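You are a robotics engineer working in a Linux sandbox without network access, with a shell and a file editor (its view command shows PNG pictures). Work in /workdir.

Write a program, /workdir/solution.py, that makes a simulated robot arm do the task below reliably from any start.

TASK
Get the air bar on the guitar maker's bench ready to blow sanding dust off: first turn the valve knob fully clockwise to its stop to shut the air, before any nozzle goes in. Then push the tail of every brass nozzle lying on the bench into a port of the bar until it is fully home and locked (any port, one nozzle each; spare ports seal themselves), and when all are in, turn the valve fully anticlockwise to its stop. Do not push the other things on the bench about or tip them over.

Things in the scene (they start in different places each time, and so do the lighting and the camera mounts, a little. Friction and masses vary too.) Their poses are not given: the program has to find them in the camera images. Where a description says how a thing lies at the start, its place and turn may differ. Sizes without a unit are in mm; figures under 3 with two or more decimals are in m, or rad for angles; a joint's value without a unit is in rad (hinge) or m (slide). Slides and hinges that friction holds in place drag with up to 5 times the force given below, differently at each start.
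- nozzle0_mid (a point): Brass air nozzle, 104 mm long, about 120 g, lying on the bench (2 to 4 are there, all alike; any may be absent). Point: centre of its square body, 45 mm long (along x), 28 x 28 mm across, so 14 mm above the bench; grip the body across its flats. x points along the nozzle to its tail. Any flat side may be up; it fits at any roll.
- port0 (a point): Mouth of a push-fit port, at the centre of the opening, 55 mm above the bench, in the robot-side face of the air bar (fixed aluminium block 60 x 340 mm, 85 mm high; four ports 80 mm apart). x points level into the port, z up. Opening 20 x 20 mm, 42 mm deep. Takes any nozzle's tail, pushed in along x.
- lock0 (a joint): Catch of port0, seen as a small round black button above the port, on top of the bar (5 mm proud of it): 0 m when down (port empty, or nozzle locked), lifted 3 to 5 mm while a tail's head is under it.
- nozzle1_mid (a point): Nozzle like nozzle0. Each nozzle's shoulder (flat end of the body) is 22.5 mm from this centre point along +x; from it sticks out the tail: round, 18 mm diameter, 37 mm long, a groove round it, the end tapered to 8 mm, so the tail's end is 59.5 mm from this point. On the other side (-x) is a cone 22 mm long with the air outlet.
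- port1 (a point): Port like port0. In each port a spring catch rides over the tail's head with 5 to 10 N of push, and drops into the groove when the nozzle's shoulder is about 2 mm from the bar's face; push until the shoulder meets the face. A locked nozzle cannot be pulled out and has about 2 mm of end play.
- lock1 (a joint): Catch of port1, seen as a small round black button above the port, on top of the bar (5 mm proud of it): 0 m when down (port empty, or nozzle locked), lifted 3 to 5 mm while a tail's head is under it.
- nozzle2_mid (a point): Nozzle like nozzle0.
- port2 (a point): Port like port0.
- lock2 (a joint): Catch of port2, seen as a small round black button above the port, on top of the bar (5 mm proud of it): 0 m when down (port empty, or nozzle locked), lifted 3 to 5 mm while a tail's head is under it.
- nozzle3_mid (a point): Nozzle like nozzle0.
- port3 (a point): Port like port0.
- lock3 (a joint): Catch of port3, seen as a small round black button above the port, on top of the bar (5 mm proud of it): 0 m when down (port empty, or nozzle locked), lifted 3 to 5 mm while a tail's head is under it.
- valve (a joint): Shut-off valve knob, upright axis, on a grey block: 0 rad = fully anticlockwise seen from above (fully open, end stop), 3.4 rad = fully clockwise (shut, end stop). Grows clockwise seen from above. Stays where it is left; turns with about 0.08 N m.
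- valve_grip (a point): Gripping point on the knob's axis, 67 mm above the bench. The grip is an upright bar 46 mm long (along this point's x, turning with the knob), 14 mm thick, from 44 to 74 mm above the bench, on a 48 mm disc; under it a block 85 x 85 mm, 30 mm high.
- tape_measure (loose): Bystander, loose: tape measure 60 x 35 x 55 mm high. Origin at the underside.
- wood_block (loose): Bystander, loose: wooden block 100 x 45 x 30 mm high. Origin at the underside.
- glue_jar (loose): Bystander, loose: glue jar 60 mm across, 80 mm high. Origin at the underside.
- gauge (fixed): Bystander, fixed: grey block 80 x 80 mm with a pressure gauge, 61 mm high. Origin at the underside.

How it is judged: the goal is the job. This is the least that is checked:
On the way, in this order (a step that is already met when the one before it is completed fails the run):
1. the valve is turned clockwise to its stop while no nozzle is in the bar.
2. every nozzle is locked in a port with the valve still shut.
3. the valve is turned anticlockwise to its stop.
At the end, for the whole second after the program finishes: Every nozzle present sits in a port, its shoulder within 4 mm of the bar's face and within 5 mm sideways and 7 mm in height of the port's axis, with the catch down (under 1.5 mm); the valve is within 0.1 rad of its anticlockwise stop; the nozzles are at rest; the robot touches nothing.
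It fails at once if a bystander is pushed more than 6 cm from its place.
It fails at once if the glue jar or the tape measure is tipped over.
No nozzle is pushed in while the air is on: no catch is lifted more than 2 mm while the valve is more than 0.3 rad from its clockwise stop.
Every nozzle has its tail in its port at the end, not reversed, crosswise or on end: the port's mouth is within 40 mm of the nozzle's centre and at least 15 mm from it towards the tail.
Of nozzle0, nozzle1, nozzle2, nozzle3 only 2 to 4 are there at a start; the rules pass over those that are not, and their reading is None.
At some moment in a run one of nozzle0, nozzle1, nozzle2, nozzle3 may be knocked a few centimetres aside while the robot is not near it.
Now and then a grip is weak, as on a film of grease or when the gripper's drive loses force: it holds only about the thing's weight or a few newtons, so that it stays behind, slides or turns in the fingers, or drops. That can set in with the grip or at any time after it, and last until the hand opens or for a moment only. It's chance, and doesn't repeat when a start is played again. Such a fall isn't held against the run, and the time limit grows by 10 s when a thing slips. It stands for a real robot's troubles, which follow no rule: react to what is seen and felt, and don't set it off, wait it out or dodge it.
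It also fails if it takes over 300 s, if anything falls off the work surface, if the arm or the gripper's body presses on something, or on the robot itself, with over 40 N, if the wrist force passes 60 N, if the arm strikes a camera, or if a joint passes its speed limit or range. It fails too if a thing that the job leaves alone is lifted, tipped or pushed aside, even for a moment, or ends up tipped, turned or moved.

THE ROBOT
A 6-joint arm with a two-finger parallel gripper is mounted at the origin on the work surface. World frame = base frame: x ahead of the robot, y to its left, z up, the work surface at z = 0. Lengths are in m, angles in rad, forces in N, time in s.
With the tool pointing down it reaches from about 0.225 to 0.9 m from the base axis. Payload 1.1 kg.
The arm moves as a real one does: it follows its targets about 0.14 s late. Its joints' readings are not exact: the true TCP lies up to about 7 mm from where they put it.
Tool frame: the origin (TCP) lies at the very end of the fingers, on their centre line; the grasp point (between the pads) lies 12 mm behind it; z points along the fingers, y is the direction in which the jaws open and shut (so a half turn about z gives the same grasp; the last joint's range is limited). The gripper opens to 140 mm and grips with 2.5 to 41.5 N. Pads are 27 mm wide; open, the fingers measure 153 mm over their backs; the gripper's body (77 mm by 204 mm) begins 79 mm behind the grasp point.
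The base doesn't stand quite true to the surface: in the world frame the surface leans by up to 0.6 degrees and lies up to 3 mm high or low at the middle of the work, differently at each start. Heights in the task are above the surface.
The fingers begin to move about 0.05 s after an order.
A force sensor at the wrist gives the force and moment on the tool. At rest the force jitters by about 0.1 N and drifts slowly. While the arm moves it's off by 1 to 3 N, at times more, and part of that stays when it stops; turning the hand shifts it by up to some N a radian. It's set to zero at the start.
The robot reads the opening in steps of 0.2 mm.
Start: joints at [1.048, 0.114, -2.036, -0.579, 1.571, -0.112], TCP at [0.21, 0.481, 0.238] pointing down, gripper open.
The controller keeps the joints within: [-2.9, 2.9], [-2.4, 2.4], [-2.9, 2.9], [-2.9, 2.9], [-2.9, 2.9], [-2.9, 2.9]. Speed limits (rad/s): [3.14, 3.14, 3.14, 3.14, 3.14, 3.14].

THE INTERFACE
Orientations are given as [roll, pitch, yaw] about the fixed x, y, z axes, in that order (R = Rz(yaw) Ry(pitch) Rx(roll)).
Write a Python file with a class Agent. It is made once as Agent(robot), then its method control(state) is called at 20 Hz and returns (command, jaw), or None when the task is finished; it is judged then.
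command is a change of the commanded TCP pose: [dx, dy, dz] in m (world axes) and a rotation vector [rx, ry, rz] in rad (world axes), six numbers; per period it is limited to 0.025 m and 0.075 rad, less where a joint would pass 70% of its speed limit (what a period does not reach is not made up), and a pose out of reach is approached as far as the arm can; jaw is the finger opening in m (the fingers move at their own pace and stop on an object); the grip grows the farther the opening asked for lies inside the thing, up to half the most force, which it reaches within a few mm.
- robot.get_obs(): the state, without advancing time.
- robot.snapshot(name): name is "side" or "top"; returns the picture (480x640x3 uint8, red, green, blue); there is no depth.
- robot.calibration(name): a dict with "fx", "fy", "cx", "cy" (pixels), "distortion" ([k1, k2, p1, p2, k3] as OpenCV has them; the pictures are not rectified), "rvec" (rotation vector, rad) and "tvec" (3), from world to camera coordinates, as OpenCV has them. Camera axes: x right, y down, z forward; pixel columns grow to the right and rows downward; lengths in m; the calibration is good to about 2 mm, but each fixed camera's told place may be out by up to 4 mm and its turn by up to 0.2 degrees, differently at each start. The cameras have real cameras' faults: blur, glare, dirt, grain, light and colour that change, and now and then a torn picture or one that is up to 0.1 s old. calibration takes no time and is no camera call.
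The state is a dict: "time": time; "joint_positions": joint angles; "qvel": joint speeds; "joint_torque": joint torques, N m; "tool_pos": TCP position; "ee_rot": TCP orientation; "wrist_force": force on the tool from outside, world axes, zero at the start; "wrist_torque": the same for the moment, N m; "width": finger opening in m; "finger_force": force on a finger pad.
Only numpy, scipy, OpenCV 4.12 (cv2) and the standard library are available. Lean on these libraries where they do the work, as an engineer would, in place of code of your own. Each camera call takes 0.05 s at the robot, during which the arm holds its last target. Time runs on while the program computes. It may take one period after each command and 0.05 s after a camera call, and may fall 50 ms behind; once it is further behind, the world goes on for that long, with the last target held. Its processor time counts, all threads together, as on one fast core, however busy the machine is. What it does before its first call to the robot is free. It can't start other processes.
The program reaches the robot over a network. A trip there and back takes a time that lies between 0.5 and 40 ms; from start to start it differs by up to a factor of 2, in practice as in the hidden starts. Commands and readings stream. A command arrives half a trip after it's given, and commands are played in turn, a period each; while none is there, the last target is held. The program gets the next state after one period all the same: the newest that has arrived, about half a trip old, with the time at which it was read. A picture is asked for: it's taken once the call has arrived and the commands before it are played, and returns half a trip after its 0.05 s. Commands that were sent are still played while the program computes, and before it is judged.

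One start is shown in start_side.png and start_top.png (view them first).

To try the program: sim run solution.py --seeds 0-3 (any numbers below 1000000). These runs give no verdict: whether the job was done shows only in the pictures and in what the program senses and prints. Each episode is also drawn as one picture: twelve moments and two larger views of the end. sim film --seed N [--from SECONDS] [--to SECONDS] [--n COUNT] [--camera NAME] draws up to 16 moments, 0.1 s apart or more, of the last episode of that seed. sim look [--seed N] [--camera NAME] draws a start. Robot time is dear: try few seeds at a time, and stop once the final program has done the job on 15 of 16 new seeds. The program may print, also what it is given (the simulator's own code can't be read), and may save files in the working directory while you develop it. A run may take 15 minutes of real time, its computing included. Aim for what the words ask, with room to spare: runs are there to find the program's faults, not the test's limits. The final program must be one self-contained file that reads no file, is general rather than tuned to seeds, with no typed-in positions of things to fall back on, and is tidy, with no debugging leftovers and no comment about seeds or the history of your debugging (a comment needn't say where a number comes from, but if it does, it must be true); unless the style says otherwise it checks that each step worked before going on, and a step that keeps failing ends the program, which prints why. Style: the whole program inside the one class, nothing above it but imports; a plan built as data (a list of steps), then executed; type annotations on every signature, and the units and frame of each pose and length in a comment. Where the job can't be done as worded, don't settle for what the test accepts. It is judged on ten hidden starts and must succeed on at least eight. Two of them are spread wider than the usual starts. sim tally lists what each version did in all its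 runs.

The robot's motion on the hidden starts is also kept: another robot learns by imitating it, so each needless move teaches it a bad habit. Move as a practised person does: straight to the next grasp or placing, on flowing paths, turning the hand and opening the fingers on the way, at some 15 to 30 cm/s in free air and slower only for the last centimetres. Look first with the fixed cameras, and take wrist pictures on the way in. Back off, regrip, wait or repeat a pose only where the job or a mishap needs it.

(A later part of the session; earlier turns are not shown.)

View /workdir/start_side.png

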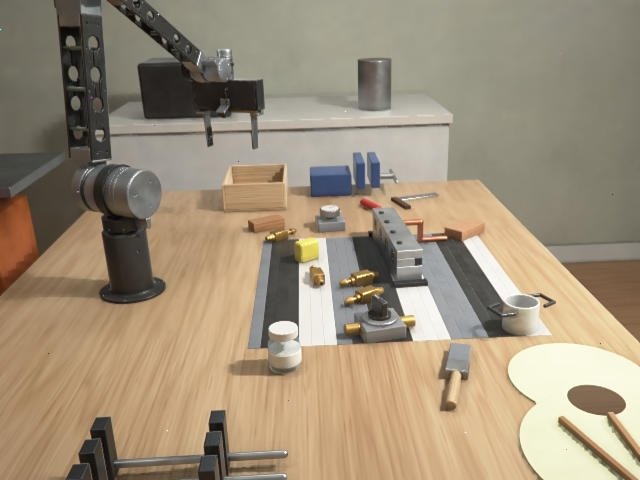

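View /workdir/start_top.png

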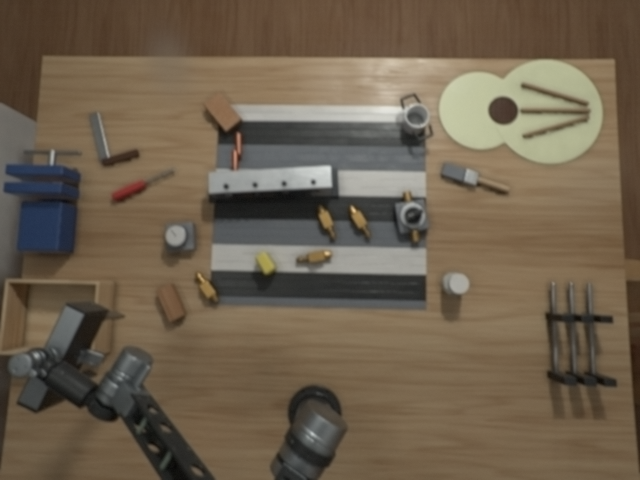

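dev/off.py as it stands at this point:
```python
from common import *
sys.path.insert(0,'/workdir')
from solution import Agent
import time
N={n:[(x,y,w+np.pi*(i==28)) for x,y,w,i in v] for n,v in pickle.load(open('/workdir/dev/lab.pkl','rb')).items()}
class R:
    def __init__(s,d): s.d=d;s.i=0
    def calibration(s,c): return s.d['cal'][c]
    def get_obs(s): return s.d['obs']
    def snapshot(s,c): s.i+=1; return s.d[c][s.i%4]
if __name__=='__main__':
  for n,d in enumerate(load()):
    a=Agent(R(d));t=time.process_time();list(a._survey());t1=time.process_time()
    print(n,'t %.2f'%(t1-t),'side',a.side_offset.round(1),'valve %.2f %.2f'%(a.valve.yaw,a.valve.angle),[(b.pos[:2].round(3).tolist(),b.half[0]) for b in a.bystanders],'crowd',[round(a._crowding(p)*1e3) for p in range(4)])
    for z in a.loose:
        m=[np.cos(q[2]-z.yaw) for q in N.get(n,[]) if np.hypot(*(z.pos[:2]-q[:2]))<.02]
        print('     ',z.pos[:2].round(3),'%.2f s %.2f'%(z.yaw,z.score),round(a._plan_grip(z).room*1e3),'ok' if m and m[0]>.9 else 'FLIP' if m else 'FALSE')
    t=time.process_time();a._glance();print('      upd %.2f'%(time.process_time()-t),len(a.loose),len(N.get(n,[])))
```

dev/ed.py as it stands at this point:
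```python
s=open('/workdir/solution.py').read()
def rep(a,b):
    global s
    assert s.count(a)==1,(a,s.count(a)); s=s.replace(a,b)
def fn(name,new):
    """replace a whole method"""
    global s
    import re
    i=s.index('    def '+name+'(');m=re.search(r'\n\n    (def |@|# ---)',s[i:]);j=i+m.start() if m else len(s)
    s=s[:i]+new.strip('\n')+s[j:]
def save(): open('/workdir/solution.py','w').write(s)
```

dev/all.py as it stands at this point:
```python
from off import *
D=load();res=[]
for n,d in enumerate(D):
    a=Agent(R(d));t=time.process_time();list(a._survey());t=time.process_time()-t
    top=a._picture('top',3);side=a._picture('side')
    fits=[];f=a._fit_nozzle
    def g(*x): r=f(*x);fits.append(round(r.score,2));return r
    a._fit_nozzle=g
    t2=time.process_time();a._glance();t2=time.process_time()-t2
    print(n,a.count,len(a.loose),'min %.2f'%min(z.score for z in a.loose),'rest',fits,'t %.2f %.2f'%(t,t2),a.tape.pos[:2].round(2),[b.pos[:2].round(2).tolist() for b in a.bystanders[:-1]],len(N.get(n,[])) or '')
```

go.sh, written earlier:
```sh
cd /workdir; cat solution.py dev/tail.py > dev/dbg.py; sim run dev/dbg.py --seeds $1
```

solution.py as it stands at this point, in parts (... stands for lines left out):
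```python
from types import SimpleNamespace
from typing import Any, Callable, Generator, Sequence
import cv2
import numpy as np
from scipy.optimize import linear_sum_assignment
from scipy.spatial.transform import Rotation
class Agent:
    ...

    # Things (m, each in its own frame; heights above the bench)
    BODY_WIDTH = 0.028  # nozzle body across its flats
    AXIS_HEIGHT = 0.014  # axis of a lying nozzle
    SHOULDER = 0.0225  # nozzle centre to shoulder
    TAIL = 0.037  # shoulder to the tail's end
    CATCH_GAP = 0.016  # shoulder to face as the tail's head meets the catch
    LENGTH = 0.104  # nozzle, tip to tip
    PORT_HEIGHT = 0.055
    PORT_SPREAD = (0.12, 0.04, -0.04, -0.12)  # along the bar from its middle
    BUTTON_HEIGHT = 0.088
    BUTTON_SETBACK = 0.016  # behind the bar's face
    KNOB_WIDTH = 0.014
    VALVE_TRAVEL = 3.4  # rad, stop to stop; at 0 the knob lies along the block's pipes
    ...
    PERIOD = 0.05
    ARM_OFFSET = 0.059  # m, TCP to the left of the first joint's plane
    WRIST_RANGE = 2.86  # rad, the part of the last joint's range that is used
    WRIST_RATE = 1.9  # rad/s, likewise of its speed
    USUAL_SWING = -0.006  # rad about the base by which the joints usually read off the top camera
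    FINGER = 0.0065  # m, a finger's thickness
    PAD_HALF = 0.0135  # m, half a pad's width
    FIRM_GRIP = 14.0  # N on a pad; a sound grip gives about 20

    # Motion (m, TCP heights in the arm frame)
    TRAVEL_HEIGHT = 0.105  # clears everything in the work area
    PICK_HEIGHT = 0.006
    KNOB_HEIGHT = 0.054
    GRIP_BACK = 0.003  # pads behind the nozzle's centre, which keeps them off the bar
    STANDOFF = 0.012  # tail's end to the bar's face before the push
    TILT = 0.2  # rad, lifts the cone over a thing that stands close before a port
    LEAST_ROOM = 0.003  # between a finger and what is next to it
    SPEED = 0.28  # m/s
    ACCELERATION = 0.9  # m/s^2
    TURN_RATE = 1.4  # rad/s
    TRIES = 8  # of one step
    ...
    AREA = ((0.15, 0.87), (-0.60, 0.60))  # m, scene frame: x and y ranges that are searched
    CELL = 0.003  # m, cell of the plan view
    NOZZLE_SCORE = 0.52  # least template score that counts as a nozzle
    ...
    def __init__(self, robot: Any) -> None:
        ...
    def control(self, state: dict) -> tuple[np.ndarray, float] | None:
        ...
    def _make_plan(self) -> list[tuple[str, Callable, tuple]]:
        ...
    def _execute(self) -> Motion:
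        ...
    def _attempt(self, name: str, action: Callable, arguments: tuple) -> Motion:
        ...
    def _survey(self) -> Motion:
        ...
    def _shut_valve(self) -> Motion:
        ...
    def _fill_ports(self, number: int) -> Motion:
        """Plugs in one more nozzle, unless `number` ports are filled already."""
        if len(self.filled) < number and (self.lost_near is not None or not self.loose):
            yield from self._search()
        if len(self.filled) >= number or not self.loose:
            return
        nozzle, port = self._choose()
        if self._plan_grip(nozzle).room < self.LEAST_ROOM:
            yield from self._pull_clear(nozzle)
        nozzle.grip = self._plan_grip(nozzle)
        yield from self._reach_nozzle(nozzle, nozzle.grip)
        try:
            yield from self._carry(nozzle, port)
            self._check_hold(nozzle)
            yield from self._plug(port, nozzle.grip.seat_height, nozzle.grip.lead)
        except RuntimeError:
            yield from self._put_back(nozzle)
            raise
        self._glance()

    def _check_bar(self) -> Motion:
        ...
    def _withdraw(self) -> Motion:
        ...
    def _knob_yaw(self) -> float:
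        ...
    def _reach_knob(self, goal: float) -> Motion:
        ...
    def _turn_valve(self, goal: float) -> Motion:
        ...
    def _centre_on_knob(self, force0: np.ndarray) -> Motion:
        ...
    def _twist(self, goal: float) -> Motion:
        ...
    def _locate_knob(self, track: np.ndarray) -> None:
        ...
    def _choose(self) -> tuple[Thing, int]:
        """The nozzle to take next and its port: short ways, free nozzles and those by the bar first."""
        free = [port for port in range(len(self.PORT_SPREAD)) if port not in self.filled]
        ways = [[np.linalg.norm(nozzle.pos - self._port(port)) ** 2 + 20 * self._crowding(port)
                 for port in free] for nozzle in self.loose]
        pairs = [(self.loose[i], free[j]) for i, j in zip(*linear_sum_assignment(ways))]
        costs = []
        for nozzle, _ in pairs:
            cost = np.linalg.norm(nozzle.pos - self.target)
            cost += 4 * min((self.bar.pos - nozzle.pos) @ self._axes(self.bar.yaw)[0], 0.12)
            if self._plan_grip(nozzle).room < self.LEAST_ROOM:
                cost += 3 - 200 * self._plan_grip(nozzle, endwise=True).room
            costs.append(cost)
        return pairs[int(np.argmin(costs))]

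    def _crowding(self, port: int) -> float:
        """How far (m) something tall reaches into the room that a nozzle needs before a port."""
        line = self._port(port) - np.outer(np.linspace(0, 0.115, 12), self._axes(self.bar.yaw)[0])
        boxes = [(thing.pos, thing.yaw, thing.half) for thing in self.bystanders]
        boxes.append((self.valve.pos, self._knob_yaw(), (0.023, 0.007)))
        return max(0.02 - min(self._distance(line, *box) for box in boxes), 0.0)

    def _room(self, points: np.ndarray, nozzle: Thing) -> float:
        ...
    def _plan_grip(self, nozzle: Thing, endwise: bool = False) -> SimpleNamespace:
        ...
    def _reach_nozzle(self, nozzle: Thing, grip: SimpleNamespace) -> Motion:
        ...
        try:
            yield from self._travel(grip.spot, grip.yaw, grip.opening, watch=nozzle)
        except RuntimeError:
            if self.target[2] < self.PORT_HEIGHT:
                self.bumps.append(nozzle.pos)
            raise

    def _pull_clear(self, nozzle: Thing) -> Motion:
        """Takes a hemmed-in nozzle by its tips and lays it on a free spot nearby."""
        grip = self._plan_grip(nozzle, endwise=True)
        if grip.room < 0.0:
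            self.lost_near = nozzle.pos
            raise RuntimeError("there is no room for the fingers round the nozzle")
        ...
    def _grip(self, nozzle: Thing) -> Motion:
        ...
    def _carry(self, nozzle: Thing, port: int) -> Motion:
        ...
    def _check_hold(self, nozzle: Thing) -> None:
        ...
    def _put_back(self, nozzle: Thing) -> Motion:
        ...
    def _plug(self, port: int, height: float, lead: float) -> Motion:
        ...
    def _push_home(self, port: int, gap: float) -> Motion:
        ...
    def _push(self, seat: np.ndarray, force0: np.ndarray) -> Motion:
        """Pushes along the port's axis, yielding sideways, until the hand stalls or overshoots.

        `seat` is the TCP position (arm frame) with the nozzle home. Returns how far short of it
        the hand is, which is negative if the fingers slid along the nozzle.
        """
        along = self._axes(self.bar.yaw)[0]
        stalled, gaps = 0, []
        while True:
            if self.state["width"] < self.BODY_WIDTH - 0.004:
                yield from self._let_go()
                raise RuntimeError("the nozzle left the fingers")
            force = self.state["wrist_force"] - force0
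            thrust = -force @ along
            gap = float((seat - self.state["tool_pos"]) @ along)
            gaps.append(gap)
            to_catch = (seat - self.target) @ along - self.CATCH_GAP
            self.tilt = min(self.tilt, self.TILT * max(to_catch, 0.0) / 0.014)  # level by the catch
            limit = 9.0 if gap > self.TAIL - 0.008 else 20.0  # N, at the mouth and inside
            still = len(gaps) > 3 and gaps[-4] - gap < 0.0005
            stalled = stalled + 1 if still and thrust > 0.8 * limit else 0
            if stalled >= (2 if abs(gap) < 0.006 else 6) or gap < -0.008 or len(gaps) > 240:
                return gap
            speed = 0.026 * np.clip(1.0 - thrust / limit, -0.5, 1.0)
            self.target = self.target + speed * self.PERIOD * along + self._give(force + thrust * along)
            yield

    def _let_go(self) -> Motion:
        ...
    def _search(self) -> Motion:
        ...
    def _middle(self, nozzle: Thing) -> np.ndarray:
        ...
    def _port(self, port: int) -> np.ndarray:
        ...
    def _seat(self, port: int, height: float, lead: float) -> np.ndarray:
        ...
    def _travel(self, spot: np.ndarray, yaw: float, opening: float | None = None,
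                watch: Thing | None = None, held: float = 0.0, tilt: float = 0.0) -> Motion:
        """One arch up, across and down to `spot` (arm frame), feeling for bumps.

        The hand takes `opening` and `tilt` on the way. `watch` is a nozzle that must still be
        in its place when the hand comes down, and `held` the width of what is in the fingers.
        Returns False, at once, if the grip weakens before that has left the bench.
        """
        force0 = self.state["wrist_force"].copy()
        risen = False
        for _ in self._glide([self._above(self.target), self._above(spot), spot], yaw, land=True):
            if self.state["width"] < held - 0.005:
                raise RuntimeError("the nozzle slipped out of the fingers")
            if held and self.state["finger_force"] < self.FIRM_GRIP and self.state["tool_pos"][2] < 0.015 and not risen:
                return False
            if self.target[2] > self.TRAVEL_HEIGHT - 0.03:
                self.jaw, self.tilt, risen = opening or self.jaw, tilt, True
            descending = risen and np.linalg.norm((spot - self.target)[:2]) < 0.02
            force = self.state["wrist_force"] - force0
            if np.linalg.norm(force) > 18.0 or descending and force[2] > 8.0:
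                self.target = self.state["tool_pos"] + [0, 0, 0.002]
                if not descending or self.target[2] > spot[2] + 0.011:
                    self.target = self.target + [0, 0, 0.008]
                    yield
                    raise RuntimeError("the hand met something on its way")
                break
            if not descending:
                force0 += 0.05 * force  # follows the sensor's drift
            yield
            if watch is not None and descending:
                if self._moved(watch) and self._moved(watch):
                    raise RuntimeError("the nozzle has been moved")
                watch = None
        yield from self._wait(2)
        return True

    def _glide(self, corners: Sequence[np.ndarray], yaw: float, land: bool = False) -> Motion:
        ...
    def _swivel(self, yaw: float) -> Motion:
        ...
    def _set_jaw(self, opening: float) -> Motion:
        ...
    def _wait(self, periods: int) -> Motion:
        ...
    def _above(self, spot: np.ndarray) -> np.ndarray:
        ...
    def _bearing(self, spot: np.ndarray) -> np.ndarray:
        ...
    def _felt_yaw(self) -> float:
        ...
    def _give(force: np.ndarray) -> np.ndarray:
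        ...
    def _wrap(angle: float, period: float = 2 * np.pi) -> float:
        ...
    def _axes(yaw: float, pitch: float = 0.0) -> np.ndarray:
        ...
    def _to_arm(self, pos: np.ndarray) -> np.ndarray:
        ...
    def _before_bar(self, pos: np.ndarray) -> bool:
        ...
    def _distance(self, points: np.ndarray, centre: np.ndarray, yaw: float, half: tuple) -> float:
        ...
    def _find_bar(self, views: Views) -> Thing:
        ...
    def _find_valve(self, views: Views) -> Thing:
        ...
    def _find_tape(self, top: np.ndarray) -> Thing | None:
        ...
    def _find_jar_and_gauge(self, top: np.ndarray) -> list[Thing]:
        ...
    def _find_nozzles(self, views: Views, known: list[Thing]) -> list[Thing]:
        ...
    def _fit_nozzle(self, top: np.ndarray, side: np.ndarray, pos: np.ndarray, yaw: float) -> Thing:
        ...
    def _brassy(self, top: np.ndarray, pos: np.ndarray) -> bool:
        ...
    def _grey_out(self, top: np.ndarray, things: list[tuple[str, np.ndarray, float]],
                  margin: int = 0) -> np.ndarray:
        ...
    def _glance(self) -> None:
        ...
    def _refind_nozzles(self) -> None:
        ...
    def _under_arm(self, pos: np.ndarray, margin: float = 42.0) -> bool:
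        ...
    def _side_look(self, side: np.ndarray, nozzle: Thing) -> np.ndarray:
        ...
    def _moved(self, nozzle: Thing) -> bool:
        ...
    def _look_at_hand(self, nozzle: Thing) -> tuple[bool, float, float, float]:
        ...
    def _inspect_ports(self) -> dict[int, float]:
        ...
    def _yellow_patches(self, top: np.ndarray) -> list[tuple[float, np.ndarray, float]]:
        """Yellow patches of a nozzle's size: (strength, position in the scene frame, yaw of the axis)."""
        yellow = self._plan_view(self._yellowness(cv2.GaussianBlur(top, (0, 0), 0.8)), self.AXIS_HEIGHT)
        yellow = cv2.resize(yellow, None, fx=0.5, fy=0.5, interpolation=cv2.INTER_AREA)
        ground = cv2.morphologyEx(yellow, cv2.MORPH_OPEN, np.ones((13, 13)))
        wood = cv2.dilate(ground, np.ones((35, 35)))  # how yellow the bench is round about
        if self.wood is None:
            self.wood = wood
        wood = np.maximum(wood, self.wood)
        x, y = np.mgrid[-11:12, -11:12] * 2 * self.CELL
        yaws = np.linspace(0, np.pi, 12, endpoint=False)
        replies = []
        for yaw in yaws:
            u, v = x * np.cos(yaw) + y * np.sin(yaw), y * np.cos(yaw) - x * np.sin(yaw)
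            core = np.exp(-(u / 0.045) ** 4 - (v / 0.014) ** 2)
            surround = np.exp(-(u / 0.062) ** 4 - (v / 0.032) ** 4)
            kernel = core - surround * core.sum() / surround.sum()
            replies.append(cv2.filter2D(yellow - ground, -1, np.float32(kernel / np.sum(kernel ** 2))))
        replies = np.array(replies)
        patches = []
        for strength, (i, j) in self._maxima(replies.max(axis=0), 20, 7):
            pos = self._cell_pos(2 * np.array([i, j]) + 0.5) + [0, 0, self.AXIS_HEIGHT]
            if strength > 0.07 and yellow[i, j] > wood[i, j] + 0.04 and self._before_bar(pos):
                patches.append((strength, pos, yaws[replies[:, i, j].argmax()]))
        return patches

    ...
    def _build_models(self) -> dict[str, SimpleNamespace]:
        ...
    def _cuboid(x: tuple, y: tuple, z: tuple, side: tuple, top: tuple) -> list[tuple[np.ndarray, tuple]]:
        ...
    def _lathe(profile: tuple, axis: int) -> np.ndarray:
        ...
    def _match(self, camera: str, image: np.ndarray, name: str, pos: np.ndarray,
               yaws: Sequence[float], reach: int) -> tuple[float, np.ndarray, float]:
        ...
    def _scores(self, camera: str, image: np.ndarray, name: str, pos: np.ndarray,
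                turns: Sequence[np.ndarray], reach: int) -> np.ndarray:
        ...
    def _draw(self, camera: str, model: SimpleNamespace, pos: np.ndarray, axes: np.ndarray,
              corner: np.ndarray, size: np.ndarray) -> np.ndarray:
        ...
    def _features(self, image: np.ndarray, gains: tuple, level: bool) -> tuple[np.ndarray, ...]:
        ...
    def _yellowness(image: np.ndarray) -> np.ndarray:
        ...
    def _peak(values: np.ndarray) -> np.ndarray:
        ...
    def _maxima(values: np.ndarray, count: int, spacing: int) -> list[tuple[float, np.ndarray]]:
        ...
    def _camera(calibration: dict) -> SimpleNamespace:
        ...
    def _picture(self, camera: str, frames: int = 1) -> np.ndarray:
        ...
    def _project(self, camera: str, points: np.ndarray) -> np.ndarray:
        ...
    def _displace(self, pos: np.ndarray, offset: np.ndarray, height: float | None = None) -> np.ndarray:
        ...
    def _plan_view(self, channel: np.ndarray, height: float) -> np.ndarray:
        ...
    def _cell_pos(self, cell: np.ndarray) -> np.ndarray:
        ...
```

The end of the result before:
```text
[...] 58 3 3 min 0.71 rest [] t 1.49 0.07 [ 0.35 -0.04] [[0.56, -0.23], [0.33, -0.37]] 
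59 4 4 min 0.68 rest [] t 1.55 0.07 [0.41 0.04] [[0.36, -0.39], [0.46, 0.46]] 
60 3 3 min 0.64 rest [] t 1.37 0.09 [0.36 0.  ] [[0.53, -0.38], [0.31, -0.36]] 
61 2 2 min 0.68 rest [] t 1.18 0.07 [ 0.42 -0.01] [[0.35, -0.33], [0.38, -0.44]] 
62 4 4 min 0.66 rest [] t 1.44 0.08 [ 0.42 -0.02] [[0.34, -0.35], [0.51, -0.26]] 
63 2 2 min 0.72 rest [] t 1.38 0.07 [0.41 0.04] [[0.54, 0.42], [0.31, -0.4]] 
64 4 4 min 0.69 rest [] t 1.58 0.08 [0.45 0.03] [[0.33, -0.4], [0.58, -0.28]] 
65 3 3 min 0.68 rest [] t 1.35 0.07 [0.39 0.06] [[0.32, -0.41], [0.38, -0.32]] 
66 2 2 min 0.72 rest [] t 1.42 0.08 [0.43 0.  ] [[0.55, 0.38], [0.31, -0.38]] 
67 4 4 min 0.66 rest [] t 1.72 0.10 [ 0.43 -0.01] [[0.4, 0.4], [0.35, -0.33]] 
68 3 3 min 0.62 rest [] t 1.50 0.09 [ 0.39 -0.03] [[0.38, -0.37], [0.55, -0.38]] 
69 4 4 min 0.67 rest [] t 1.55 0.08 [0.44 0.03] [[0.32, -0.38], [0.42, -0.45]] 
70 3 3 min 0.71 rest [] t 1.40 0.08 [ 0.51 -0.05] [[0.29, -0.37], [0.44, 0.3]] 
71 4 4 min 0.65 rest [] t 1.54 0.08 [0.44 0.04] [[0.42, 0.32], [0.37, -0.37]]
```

```bash
cd /workdir/dev && cat > d2.py <<'E'
from off import *
import re
D=load()
src=open('../solution.py').read().replace("            if strength > 0.07 and yellow","            strength>.04 and self._before_bar(pos) and print('   %.3f y %.3f wood %.3f'%(strength,yellow[i,j],wood[i,j]),pos.round(3))\n            if strength > 0.07 and yellow")
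ns={};exec(src,ns)
for n in (47,56):
    a0=Agent(R(D[n]));list(a0._survey())
    a=ns['Agent'](R(D[n]));a.bar=a0.bar;a.side_offset=a0.side_offset
    top=a._picture('top',3);side=a._picture('side');print(n)
    for s,p,y in a._yellow_patches(top): print(p.round(3),round(a._fit_nozzle(top,side,p,y).score,2))
    if n==47: z=a._fit_nozzle(top,side,np.array([.385,-.31,.014]),2.3);print(z.pos,z.yaw,z.score)
E
python3 d2.py
```

```text
47
   0.354 y 0.323 wood 0.001 [ 0.488 -0.022  0.014]
   0.253 y 0.209 wood 0.012 [0.511 0.068 0.014]
   0.245 y 0.207 wood 0.068 [0.41  0.2   0.014]
   0.179 y 0.147 wood 0.002 [ 0.434 -0.166  0.014]
   0.163 y 0.185 wood 0.160 [ 0.374 -0.292  0.014]
   0.137 y 0.121 wood 0.109 [0.452 0.206 0.014]
   0.116 y 0.099 wood 0.012 [0.542 0.098 0.014]
   0.114 y 0.178 wood 0.164 [0.614 0.326 0.014]
   0.102 y 0.046 wood 0.001 [ 0.446 -0.016  0.014]
   0.095 y 0.096 wood 0.169 [0.368 0.188 0.014]
   0.081 y 0.148 wood 0.168 [0.644 0.584 0.014]
   0.081 y 0.093 wood 0.168 [ 0.314 -0.322  0.014]
   0.075 y 0.047 wood 0.001 [0.476 0.043 0.014]
   0.068 y 0.187 wood 0.147 [ 0.397 -0.328  0.014]
   0.064 y 0.040 wood 0.001 [ 0.476 -0.154  0.014]
   0.058 y 0.002 wood 0.001 [ 0.53  -0.028  0.014]
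[ 0.488 -0.022  0.014] 0.6
[0.511 0.068 0.014] 0.74
[0.41  0.2   0.014] 0.69
[ 0.434 -0.166  0.014] 0.66
[0.542 0.098 0.014] 0.59
[ 0.446 -0.016  0.014] 0.48
[0.476 0.043 0.014] 0.45
[ 0.38045719 -0.30974326  0.014     ] 5.3455651758749045 0.6320002060947997
56
   0.403 y 0.373 wood 0.005 [ 0.44  -0.034  0.014]
   0.368 y 0.280 wood 0.005 [0.56  0.032 0.014]
   0.359 y 0.284 wood 0.001 [ 0.584 -0.106  0.014]
   0.357 y 0.272 wood 0.117 [ 0.518 -0.202  0.014]
   0.186 y 0.167 wood 0.166 [ 0.38  -0.328  0.014]
   0.185 y 0.177 wood 0.001 [ 0.59  -0.064  0.014]
   0.184 y 0.174 wood 0.005 [0.566 0.074 0.014]
   0.171 y 0.173 wood 0.005 [ 0.548 -0.01   0.014]
   0.170 y 0.165 wood 0.001 [ 0.578 -0.148  0.014]
   0.168 y 0.169 wood 0.172 [ 0.698 -0.334  0.014]
   0.163 y 0.144 wood 0.166 [ 0.422 -0.322  0.014]
   0.157 y 0.140 wood 0.005 [ 0.505 -0.16   0.014]
   0.154 y 0.152 wood 0.172 [ 0.53  -0.244  0.014]
   0.151 y 0.174 wood 0.180 [0.446 0.344 0.014]
   0.132 y 0.293 wood 0.183 [0.511 0.326 0.014]
   0.116 y 0.151 wood 0.172 [ 0.47  -0.334  0.014]
   0.105 y 0.015 wood 0.005 [ 0.482 -0.04   0.014]
   0.099 y 0.037 wood 0.052 [ 0.397 -0.028  0.014]
   0.094 y 0.127 wood 0.172 [ 0.338 -0.334  0.014]
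[ 0.44  -0.034  0.014] 0.59
[0.56  0.032 0.014] 0.74
[ 0.584 -0.106  0.014] 0.76
[ 0.518 -0.202  0.014] 0.73
[ 0.59  -0.064  0.014] 0.47
[0.566 0.074 0.014] 0.44
[ 0.548 -0.01   0.014] 0.49
[ 0.578 -0.148  0.014] 0.53
[ 0.505 -0.16   0.014] 0.49
[0.511 0.326 0.014] 0.56
```

```bash
cd /workdir/dev && cat > e12.py <<'E'
from ed import *
rep("and yellow[i, j] > wood[i, j] + 0.04 and","and yellowest[i, j] > wood[i, j] + 0.05 and")
rep('''        wood = np.maximum(wood, self.wood)
''','''        wood, yellowest = np.maximum(wood, self.wood), cv2.dilate(yellow, np.ones((7, 7)))
''')
save()
E
python3 e12.py; python3 all.py | awk '{print}' | cut -c1-70 > all1.txt; grep -v "rest \[\]" all1.txt; cut -d' ' -f2 all1.txt | tr -d '\n'; echo; cut -d' ' -f3 all1.txt | tr -d '\n'; echo; python3 off.py | head -170 | grep -c " ok"; python3 off.py | grep -c FLIP
```

```text
34 3 3 min 0.64 rest [0.44, 0.45] t 1.84 0.39 [ 0.45 -0.  ] [[0.36, -0
243343422332444223332432244243322434322243443424334442444434324243243434
243343422332444223332432244243322434322243443424334442444434324243243434
101
0
Exception ignored on flushing sys.stdout:
BrokenPipeError: [Errno 32] Broken pipe
```

```bash
cd /workdir && cp solution.py dev/before_slide.py && cd dev && cat > e13.py <<'E'
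from ed import *
rep('''        if self._plan_grip(nozzle).room < self.LEAST_ROOM:
            yield from self._pull_clear(nozzle)
        nozzle.grip = self._plan_grip(nozzle)
''','''        nozzle.grip = self._plan_grip(nozzle)
        if nozzle.grip.room < self.LEAST_ROOM:
            yield from self._slide_clear(nozzle)
            raise RuntimeError("the nozzle was hemmed in and had to be slid clear first")
''')
rep('''            cost = np.linalg.norm(nozzle.pos - self.target)
            cost += 4 * min((self.bar.pos - nozzle.pos) @ self._axes(self.bar.yaw)[0], 0.12)
            if self._plan_grip(nozzle).room < self.LEAST_ROOM:
                cost += 3 - 200 * self._plan_grip(nozzle, endwise=True).room
            costs.append(cost)
''','''            to_bar = (self.bar.pos - nozzle.pos) @ self._axes(self.bar.yaw)[0]
            can_wait = to_bar > 0.06 and self._plan_grip(nozzle).room < self.LEAST_ROOM
            costs.append(np.linalg.norm(nozzle.pos - self.target) + 6 * min(to_bar, 0.11) + 3 * can_wait)
''')
fn('_plan_grip','''
    def _plan_grip(self, nozzle: Thing) -> SimpleNamespace:
        """The grip with most room for the fingers: TCP `spot` (arm frame), `yaw`, `opening`, `room`.

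        The tool's x points to the tail, as nearly as the wrist allows.
        """
        bearing = self._bearing(self._to_arm(nozzle.pos))
        square = bearing + self._wrap(nozzle.yaw - bearing)
        yaw = float(np.clip(square, bearing - self.WRIST_RANGE, bearing + self.WRIST_RANGE))
        width = self.BODY_WIDTH + 2 * self.PAD_HALF * abs(yaw - square)
        along, across, _ = self._axes(yaw)
        pad = np.outer(np.linspace(-1, 1, 5) * self.PAD_HALF, along)
        grips = []
        for shift in (0, -0.004, 0.004, -0.008):
            centre = nozzle.pos + (shift - self.GRIP_BACK) * self._axes(square)[0]
            for slack in (0.013, 0.009, 0.006, 0.004):  # between each pad and the nozzle
                reach = width / 2 + slack + np.array([0, self.FINGER])
                fingers = np.vstack([centre + pad + side * across for side in np.r_[reach, -reach]])
                room = min(self._room(fingers, nozzle), slack)
                grips.append(SimpleNamespace(spot=np.r_[self._to_arm(centre)[:2], self.PICK_HEIGHT], yaw=yaw,
                                             opening=width + 2 * slack, room=room, merit=room - 0.3 * abs(shift)))
            if grips[0].room > 0.01:
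                break
        grip = grips[int(np.argmax([grip.merit for grip in grips]))]
        if any(np.linalg.norm(nozzle.pos - bump) < 0.015 for bump in self.bumps):
            grip.room = 0.0
        return grip
''')
fn('_pull_clear','''
    def _slide_clear(self, nozzle: Thing) -> Motion:
        """Presses the fingertips on a hemmed-in nozzle's back and slides it to a free spot nearby."""
        axes, middle = self._axes(nozzle.yaw), self._middle(nozzle)
        spine = middle + np.outer(np.linspace(-0.5, 0.5, 7) * self.LENGTH, axes[0])
        outline = np.vstack([spine, *[nozzle.pos + [x, y, 0] @ axes for x in (-0.016, 0.01) for y in (-0.02, 0.02)]])
        moves = [distance * self._axes(direction)[0] for distance in (0.03, 0.05, 0.075)
                 for direction in np.linspace(0, 2 * np.pi, 12, endpoint=False)]
        forecourt = self.bar.pos - 0.18 * self._axes(self.bar.yaw)[0]
        merits = [min(self._room(outline + move, nozzle), 0.025)
                  + min(*[self._room(spine + part * move, nozzle) for part in (0.2, 0.6)], 0.014)
                  - 0.06 * np.linalg.norm(move) - 0.04 * np.linalg.norm(nozzle.pos + move - forecourt)
                  for move in moves]
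        move = moves[int(np.argmax(merits))]
        places = [nozzle.pos + shift * axes[0] for shift in (0.0, -0.012, 0.012)]
        place = places[int(np.argmax([min(self._room(place, nozzle), 0.02) for place in places]))]
        spot = np.r_[self._to_arm(place)[:2], self.BODY_WIDTH - 0.005]
        yaw = self.yaw + self._wrap(nozzle.yaw - self.yaw, np.pi)
        yaw += np.pi * np.trunc((self._bearing(spot) - yaw) / self.WRIST_RANGE)
        yield from self._reach_nozzle(nozzle, SimpleNamespace(spot=spot, yaw=yaw, opening=0.005))
        free = self.state["wrist_force"] * [1, 1, 0]
        ease = np.diff(1 - np.cos(np.linspace(0, np.pi, 25))) / 2
        for part in np.r_[np.zeros(6), ease, np.zeros(3)]:
            force = self.state["wrist_force"] - free
            if np.linalg.norm(force[:2]) > 15.0 or self.target[2] < spot[2] - 0.008:
                break
            self.target = self.target + part * move + self._give(np.array([0, 0, force[2] - 9.0]))
            yield
        self.target, self.lost_near, self.bumps = np.array(self.state["tool_pos"]), nozzle.pos + move, []
''')
rep('''                    self.target = self.target + [0, 0, 0.008]
                    yield
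''','''                    self.target = self.target + [0, 0, 0.008]
                    yield from self._wait(6)
''')
rep("STANDOFF = 0.012","STANDOFF = 0.016")
rep("np.linspace(0, 0.115, 12)","np.linspace(0, self.LENGTH + self.STANDOFF, 12)")
rep("return max(0.02 - min(self._distance(line","return max(0.017 - min(self._distance(line")
rep("            speed = 0.026 * np.clip(","            speed = (0.04 if to_catch > 0.03 else 0.026) * np.clip(")
rep("    LENGTH = 0.104","    LENGTH = 0.104")
save()
E
python3 e13.py; sed -i 's/_pull_clear/_slide_clear/g' tail.py; cd ..; bash dev/go.sh 100,102 2>&1 | cut -c1-300 | head -70
```

```text
seed 100: ran (52.59 s, 0.98 s of it while the program computed)
  peaks (forces smoothed over 0.04 s; joint_speed as a share of its limit): {'wrist_N': 28.08, 'joint_speed': 0.52}
  printed:
    0.1 bar [ 0.646 -0.044  0.   ] -0.15 valve [0.545 0.415 0.   ] 0.69 1.91 [([0.475, -0.044], 5.75, 0.73), ([0.515, 0.081], 4.59, 0.75), ([0.569, -0.171], 4.13, 0.74), ([0.425, 0.168], 1.33, 0.71)]
    6.3 twist True angle 3.41 swing -0.0017 stretch 3.8
    10.5 picked [ 0.569 -0.171] skew 0.00 z 7.0 open 54
       held 0.61/0.61/0.49 row -0.2 13.2 hand False 0.00 0.5 sunk -0.6 lead 3.0 tilt 0.0
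    15.7 push [ 0.6  1.  -1.4] trim [0. 0. 0.] F [-23.7   5.1  14. ]
    18.7 picked [ 0.475 -0.044] skew 0.00 z 7.1 open 54
       held 0.48/0.48/0.40 row -0.7 20.5 hand False 0.00 -1.4 sunk -1.6 lead 3.0 tilt 0.0
    23.1 push [ 1.2  0.7 -0.5] trim [ 0.3  0.8 -0.7] F [-24.6   3.1  15.5]
    26.3 picked [0.515 0.081] skew -0.00 z 7.1 open 54
       held 0.53/0.53/0.36 row -0.5 28.7 hand False 0.00 -1.8 sunk -1.2 lead 3.0 tilt 0.0
    31.3 push [ 0.1  0.7 -0.2] trim [ 0.9  1.3 -1. ] F [-23.5   2.4  12.6]
    34.5 picked [0.425 0.168] skew 0.00 z 7.1 open 54
       held 0.41/0.41/0.26 row -0.7 36.9 hand False 0.00 0.6 sunk -2.0 lead 3.0 tilt 0.0
    39.3 push [-3.6  0.4 -0.2] trim [ 0.9  1.9 -1.1] F [-23.5   0.   12.8]
       plugged 0.68 gap 1.2 lat -0.7;   plugged 0.68 gap 1.6 lat -0.7;   plugged 0.70 gap 2.8 lat -1.3;   plugged 0.72 gap 2.1 lat -1.8;45.3 twist False angle 0.42 swing -0.0017 stretch 3.8
    49.9 twist True angle -0.02 swing -0.0017 stretch 3.8
    Done: 4 nozzles are locked in and the air is on.
    log 23
seed 102: ran (51.99 s, 0.78 s of it while the program computed)
  peaks (forces smoothed over 0.04 s; joint_speed as a share of its limit): {'wrist_N': 26.42, 'joint_speed': 0.55}
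  printed:
    0.1 bar [0.524 0.093 0.   ] -0.07 valve [ 0.429 -0.329  0.   ] 0.29 1.86 [([0.455, 0.149], 0.91, 0.68), ([0.408, 0.227], 4.06, 0.69), ([0.442, -0.142], 4.72, 0.68), ([0.434, 0.009], 4.17, 0.68)]
    8.1 twist True angle 3.42 swing -0.0128 stretch -0.7
    9.7 moved 0.008
    11.1 picked [ 0.442 -0.142] skew -0.00 z 6.9 open 54
       held 0.48/0.48/0.35 row -0.3 13.5 hand False 0.00 0.8 sunk -0.8 lead 3.0 tilt 0.0
    16.0 push [-0.5  0.2 -0.3] trim [0. 0. 0.] F [-17.7   0.9   9. ]
    18.9 picked [0.455 0.149] skew 0.00 z 6.8 open 54
       held 0.48/0.48/0.40 row -1.5 20.8 hand False 0.00 2.3 sunk -4.1 lead 3.0 tilt 0.0
    23.2 push [-0.2  0.5 -1.3] trim [-0.2  0.2 -0.2] F [-20.7  -0.4  16.4]
    26.8 picked [0.408 0.227] skew 0.00 z 6.8 open 54
       held 0.38/0.38/0.31 row -1.1 29.6 hand False 0.00 3.8 sunk -3.0 lead 3.0 tilt 0.0
    32.2 push [-0.9  0.4  0.1] trim [-0.3  0.6 -0.8] F [-18.   -0.3   6.6]
    32.5 refind [([0.469, 0.038], 4.05, 0.69)]
    36.0 picked [0.469 0.038] skew 0.00 z 6.9 open 54
       held 0.36/0.36/0.17 row -1.1 38.8 hand False 0.00 3.6 sunk -2.8 lead 3.0 tilt 0.0
    41.4 push [-0.4 -0.3 -0.2] trim [-0.8  0.9 -0.7] F [-17.8   1.2   8.2]
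       plugged 0.73 gap 1.8 lat -0.3;   plugged 0.72 gap 1.9 lat -0.3;   plugged 0.73 gap 1.8 lat -0.1;   plugged 0.74 gap 1.7 lat -0.0;49.2 twist True angle -0.02 swing -0.0128 stretch -0.7
    Done: 4 nozzles are locked in and the air is on.
    log 22
seed 100 drawn, picture: /workdir/pics/film_102_100.png
seed 102 drawn, picture: /workdir/pics/film_102_102.png
2 run
```

```bash
cd /workdir && cat solution.py dev/tail.py > dev/dbg3.py && cat >> dev/dbg3.py <<'E'
_B=Agent
class Agent(_B):
    k=0
    def _plan_grip(s,n):
        g=super()._plan_grip(n)
        if s.k<3: g.room=0
        return g
    def _slide_clear(s,n):
        s.k+=1;yield from super()._slide_clear(n);s.note('want',s.lost_near.round(3),'yaw %.2f'%n.yaw)
    def control(s,st):
        if s.filled or st['time']>36: s.dump();return None
        return super().control(st)
E
sim run dev/dbg3.py --seeds 102 2>&1 | cut -c1-330 | head -50; cd dev; python3 - <<'E'
import pickle,numpy as np
np.set_printoptions(precision=1,suppress=True,linewidth=200)
d=pickle.load(open('../logs/24.pkl','rb'))
for l in [l for l in d['L'] if l['tag'].endswith('_slide_clear') or 'slide' in l['tag'] and l['tool_pos'][2]<.035][::3]:
    print('%.2f'%l['time'],(l['tool_pos']*1e3).round(1),((l['cmd']-l['tool_pos'])*1e3).round(1),l['wrist_force'].round(1),'%.1f'%(l['width']*1e3))
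E
```

```text
seed 102: ran (36.1 s, 1.19 s of it while the program computed)
  peaks (forces smoothed over 0.04 s; joint_speed as a share of its limit): {'wrist_N': 29.42, 'joint_speed': 0.55}
  printed:
    0.1 bar [0.524 0.093 0.   ] -0.07 valve [ 0.429 -0.329  0.   ] 0.29 1.86 [([0.455, 0.149], 0.91, 0.68), ([0.408, 0.227], 4.06, 0.69), ([0.442, -0.142], 4.72, 0.68), ([0.434, 0.009], 4.17, 0.68)]
    8.1 twist True angle 3.42 swing -0.0128 stretch -0.7
    8.3 pull clear [ 0.442 -0.142  0.014]
    9.8 moved 0.008
    12.5 to [ 0.442 -0.142  0.014]
    12.5 want [ 0.427 -0.116  0.014] yaw 4.72
    12.5 s, plug in nozzle 1: the nozzle was hemmed in and had to be slid clear first
    14.2 refind [([0.468, 0.038], 4.11, 0.7), ([0.409, 0.227], 4.06, 0.69), ([0.428, -0.117], 4.75, 0.69), ([0.455, 0.149], 0.9, 0.68)]
    14.2 pull clear [0.468 0.038 0.014]
    18.8 to [0.468 0.038 0.014]
    18.8 want [0.442 0.053 0.014] yaw 4.11
    18.8 s, plug in nozzle 1: the nozzle was hemmed in and had to be slid clear first
    20.5 refind [([0.409, 0.227], 4.06, 0.69), ([0.449, 0.051], 4.17, 0.69), ([0.455, 0.15], 0.9, 0.69), ([0.428, -0.117], 4.75, 0.69)]
    20.5 pull clear [0.455 0.15  0.014]
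    24.4 to [0.455 0.15  0.014]
    24.4 want [0.429 0.135 0.014] yaw 0.90
    24.4 s, plug in nozzle 1: the nozzle was hemmed in and had to be slid clear first
    26.2 refind [([0.409, 0.227], 4.06, 0.7), ([0.448, 0.051], 4.17, 0.7), ([0.428, -0.117], 4.75, 0.68), ([0.436, 0.137], 0.93, 0.67)]
    29.4 picked [0.448 0.051] skew 0.00 z 6.8 open 54
       held 0.50/0.50/0.41 row -0.7 32.0 hand False 0.00 1.5 sunk -1.8 lead 3.0 tilt 0.0
    34.6 push [-0.8  0.2 -0.9] trim [0. 0. 0.] F [-17.5   0.7   8. ]
    log 24
seed 102 drawn, picture: /workdir/pics/film_103_102.png
1 run
10.57 [ 439.9 -147.8   34.6] [-0.6  0.8 -9.7] [ 0.3 -0.6 -0.3] 4.9
10.72 [ 440.9 -147.8   28.7] [-1.6  0.8 -5.7] [-2.9  2.2 24. ] 4.9
10.88 [ 443.7 -148.8   28.7] [-4.4  1.8 -4.5] [-5.3  3.2 29.5] 4.9
11.03 [ 443.8 -148.8   28.7] [-4.5  1.8 -2.7] [-1.8  1.2 20.2] 4.9
11.18 [ 443.2 -148.6   28.8] [-4.1  2.  -2.6] [ 1.9 -0.8  8.1] 4.9
11.32 [ 442.6 -148.3   28.8] [-4.8  4.  -2.9] [ 1.7 -0.6  6.5] 4.9
11.47 [ 441.7 -147.1   28.8] [-6.1  6.6 -2.9] [ 0.8 -1.6  8.8] 4.9
11.62 [ 439.8 -143.9   28.8] [-7.   8.2 -2.9] [ 1.3 -1.8  9.1] 4.9
11.78 [ 437.3 -139.4   28.8] [-7.4  8.8 -2.9] [ 0.9 -2.2  9.1] 4.9
11.93 [ 434.4 -134.4   28.8] [-7.2  8.3 -2.9] [ 1.4 -1.7  8.6] 4.9
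12.07 [ 431.7 -129.7   28.8] [-6.4  6.9 -3. ] [ 0.6 -1.4  9.2] 4.9
12.22 [ 429.6 -126.    28.8] [-5.3  4.9 -3. ] [ 1.2 -2.7  8.9] 4.9
12.38 [ 428.4 -123.8   28.8] [-4.1  2.8 -3. ] [ 1.2 -2.5  9.3] 4.9
16.98 [468.3  31.8  30.9] [-0.4 -0.1 -7. ] [ 0.5  0.2 -0.6] 4.9
17.12 [471.7  31.4  29.8] [-2.3  0.2  2.2] [-1.4 -1.  13.9] 4.9
17.27 [469.2  31.8  31.3] [ 0.2 -0.1 -0.8] [ 0.3 -0.1  0.1] 4.9
17.43 [469.1  31.8  31.4] [ 0.3 -0.1 -2.3] [ 0.1  0.2 -0.1] 4.9
17.57 [469.   31.9  29.9] [-1.3  0.8 -2.3] [-1.3  0.   1.9] 4.9
17.73 [470.2  32.3  29.9] [-5.9  2.3 -2.6] [-0.9 -1.6  6. ] 4.9
17.88 [469.1  33.7  29.8] [-9.3  3.6 -2.9] [ 1.3 -1.5  7.8] 4.9
18.02 [466.   36.   29.8] [-11.2   4.1  -2.9] [ 1.7 -1.5  9. ] 4.9
18.18 [461.2  38.9  29.8] [-11.2   4.   -2.9] [ 1.9 -0.7  9.2] 4.9
18.32 [456.3  41.8  29.8] [-10.1   3.3  -2.9] [ 1.3 -1.1  9.4] 4.9
18.48 [452.2  44.2  29.8] [-8.3  2.2 -2.9] [ 2.6 -1.7  9.5] 4.9
18.62 [449.5  45.8  29.8] [-6.   0.9 -2.9] [ 1.8 -1.4  9.5] 4.9
22.57 [456.7 144.   34.2] [-0.6 -0.4 -9.3] [ 0.9 -0.  -0.1] 4.9
22.72 [459.7 144.4  30.4] [-2.  -0.3  2. ] [-5.6 -2.  27.6] 4.9
22.87 [457.8 144.1  31.1] [-0.1  0.   0.8] [-0.4 -0.1 -0.6] 4.9
23.02 [457.6 144.1  32.4] [ 0.1  0.1 -2. ] [-0.2 -0.2 -0.1] 4.9
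23.17 [457.2 144.   31.2] [-0.5 -0.4 -2.3] [ 0.1 -0.  -0.2] 4.9
23.32 [458.2 144.2  30.6] [-4.3 -2.2 -2.6] [-0.9 -0.5  5.1] 4.9
23.47 [457.7 143.7  30.5] [-8.  -4.2 -3. ] [1.4 1.  6.3] 4.9
23.62 [455.3 141.9  30.5] [-10.6  -5.3  -3. ] [1.5 1.1 8.7] 4.9
23.77 [450.7 139.2  30.4] [-10.9  -5.4  -2.9] [1.1 1.4 8.8] 4.9
23.92 [445.6 136.3  30.4] [-10.1  -4.9  -2.9] [1.7 1.2 9.4] 4.9
24.07 [441.2 133.7  30.3] [-8.5 -4.  -2.8] [2.1 1.4 8.3] 4.9
24.22 [437.9 131.8  30.3] [-6.2 -2.7 -2.8] [1.3 1.4 9.1] 4.9
24.37 [436.4 130.9  30.3] [-4.6 -1.8 -2.8] [1.6 1.6 9.1] 4.9
```

```bash
cd /workdir/dev && cat > e14.py <<'E'
from ed import *
rep("self.BODY_WIDTH - 0.005]","self.BODY_WIDTH + 0.002]")
rep('''        ease = np.diff(1 - np.cos(np.linspace(0, np.pi, 25))) / 2
        for part in np.r_[np.zeros(6), ease, np.zeros(3)]:
            force = self.state["wrist_force"] - free
            if np.linalg.norm(force[:2]) > 15.0 or self.target[2] < spot[2] - 0.008:
                break
            self.target = self.target + part * move + self._give(np.array([0, 0, force[2] - 9.0]))
            yield
''','''        parts = [*np.diff(1 - np.cos(np.linspace(0, np.pi, 25))) / 2, 0.0, 0.0, 0.0]  # of the move, by period
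        for _ in range(3 * len(parts)):
            force = self.state["wrist_force"] - free
            if not parts or np.linalg.norm(force[:2]) > 15.0 or self.target[2] < spot[2] - 0.014:
                break
            part = parts.pop(0) if force[2] > 4.0 else 0.0
            self.target = self.target + part * move + self._give(np.array([0, 0, force[2] - 9.0]))
            yield
''')
save()
E
python3 e14.py; cd ..; awk 'length>120{print FNR": "length}' solution.py; grep -n "endwise\|pull_clear" solution.py; sim run solution.py --seeds 104-107 2>&1 | cut -c1-300 | head -70
```

```text
seed 104: ran (34.05 s, 0.28 s of it while the program computed)
  peaks (forces smoothed over 0.04 s; joint_speed as a share of its limit): {'wrist_N': 24.47, 'joint_speed': 0.45}
  printed:
    10.0 s: the grip weakened on lifting; gripping anew
    Done: 2 nozzles are locked in and the air is on.
seed 105: ran (45.73 s, 0.45 s of it while the program computed)
  peaks (forces smoothed over 0.04 s; joint_speed as a share of its limit): {'wrist_N': 30.01, 'joint_speed': 0.45}
  printed:
    Done: 3 nozzles are locked in and the air is on.
seed 106: ran (33.28 s, 0.45 s of it while the program computed)
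  peaks (forces smoothed over 0.04 s; joint_speed as a share of its limit): {'wrist_N': 24.0, 'joint_speed': 0.5}
  printed:
    Done: 2 nozzles are locked in and the air is on.
seed 107: ran (36.94 s, 0.29 s of it while the program computed)
  peaks (forces smoothed over 0.04 s; joint_speed as a share of its limit): {'wrist_N': 24.23, 'joint_speed': 0.45}
  printed:
    Done: 2 nozzles are locked in and the air is on.
seed 104 drawn, picture: /workdir/pics/film_107_104.png
seed 105 drawn, picture: /workdir/pics/film_107_105.png
seed 106 drawn, picture: /workdir/pics/film_107_106.png
seed 107 drawn, picture: /workdir/pics/film_107_107.png
4 run
```

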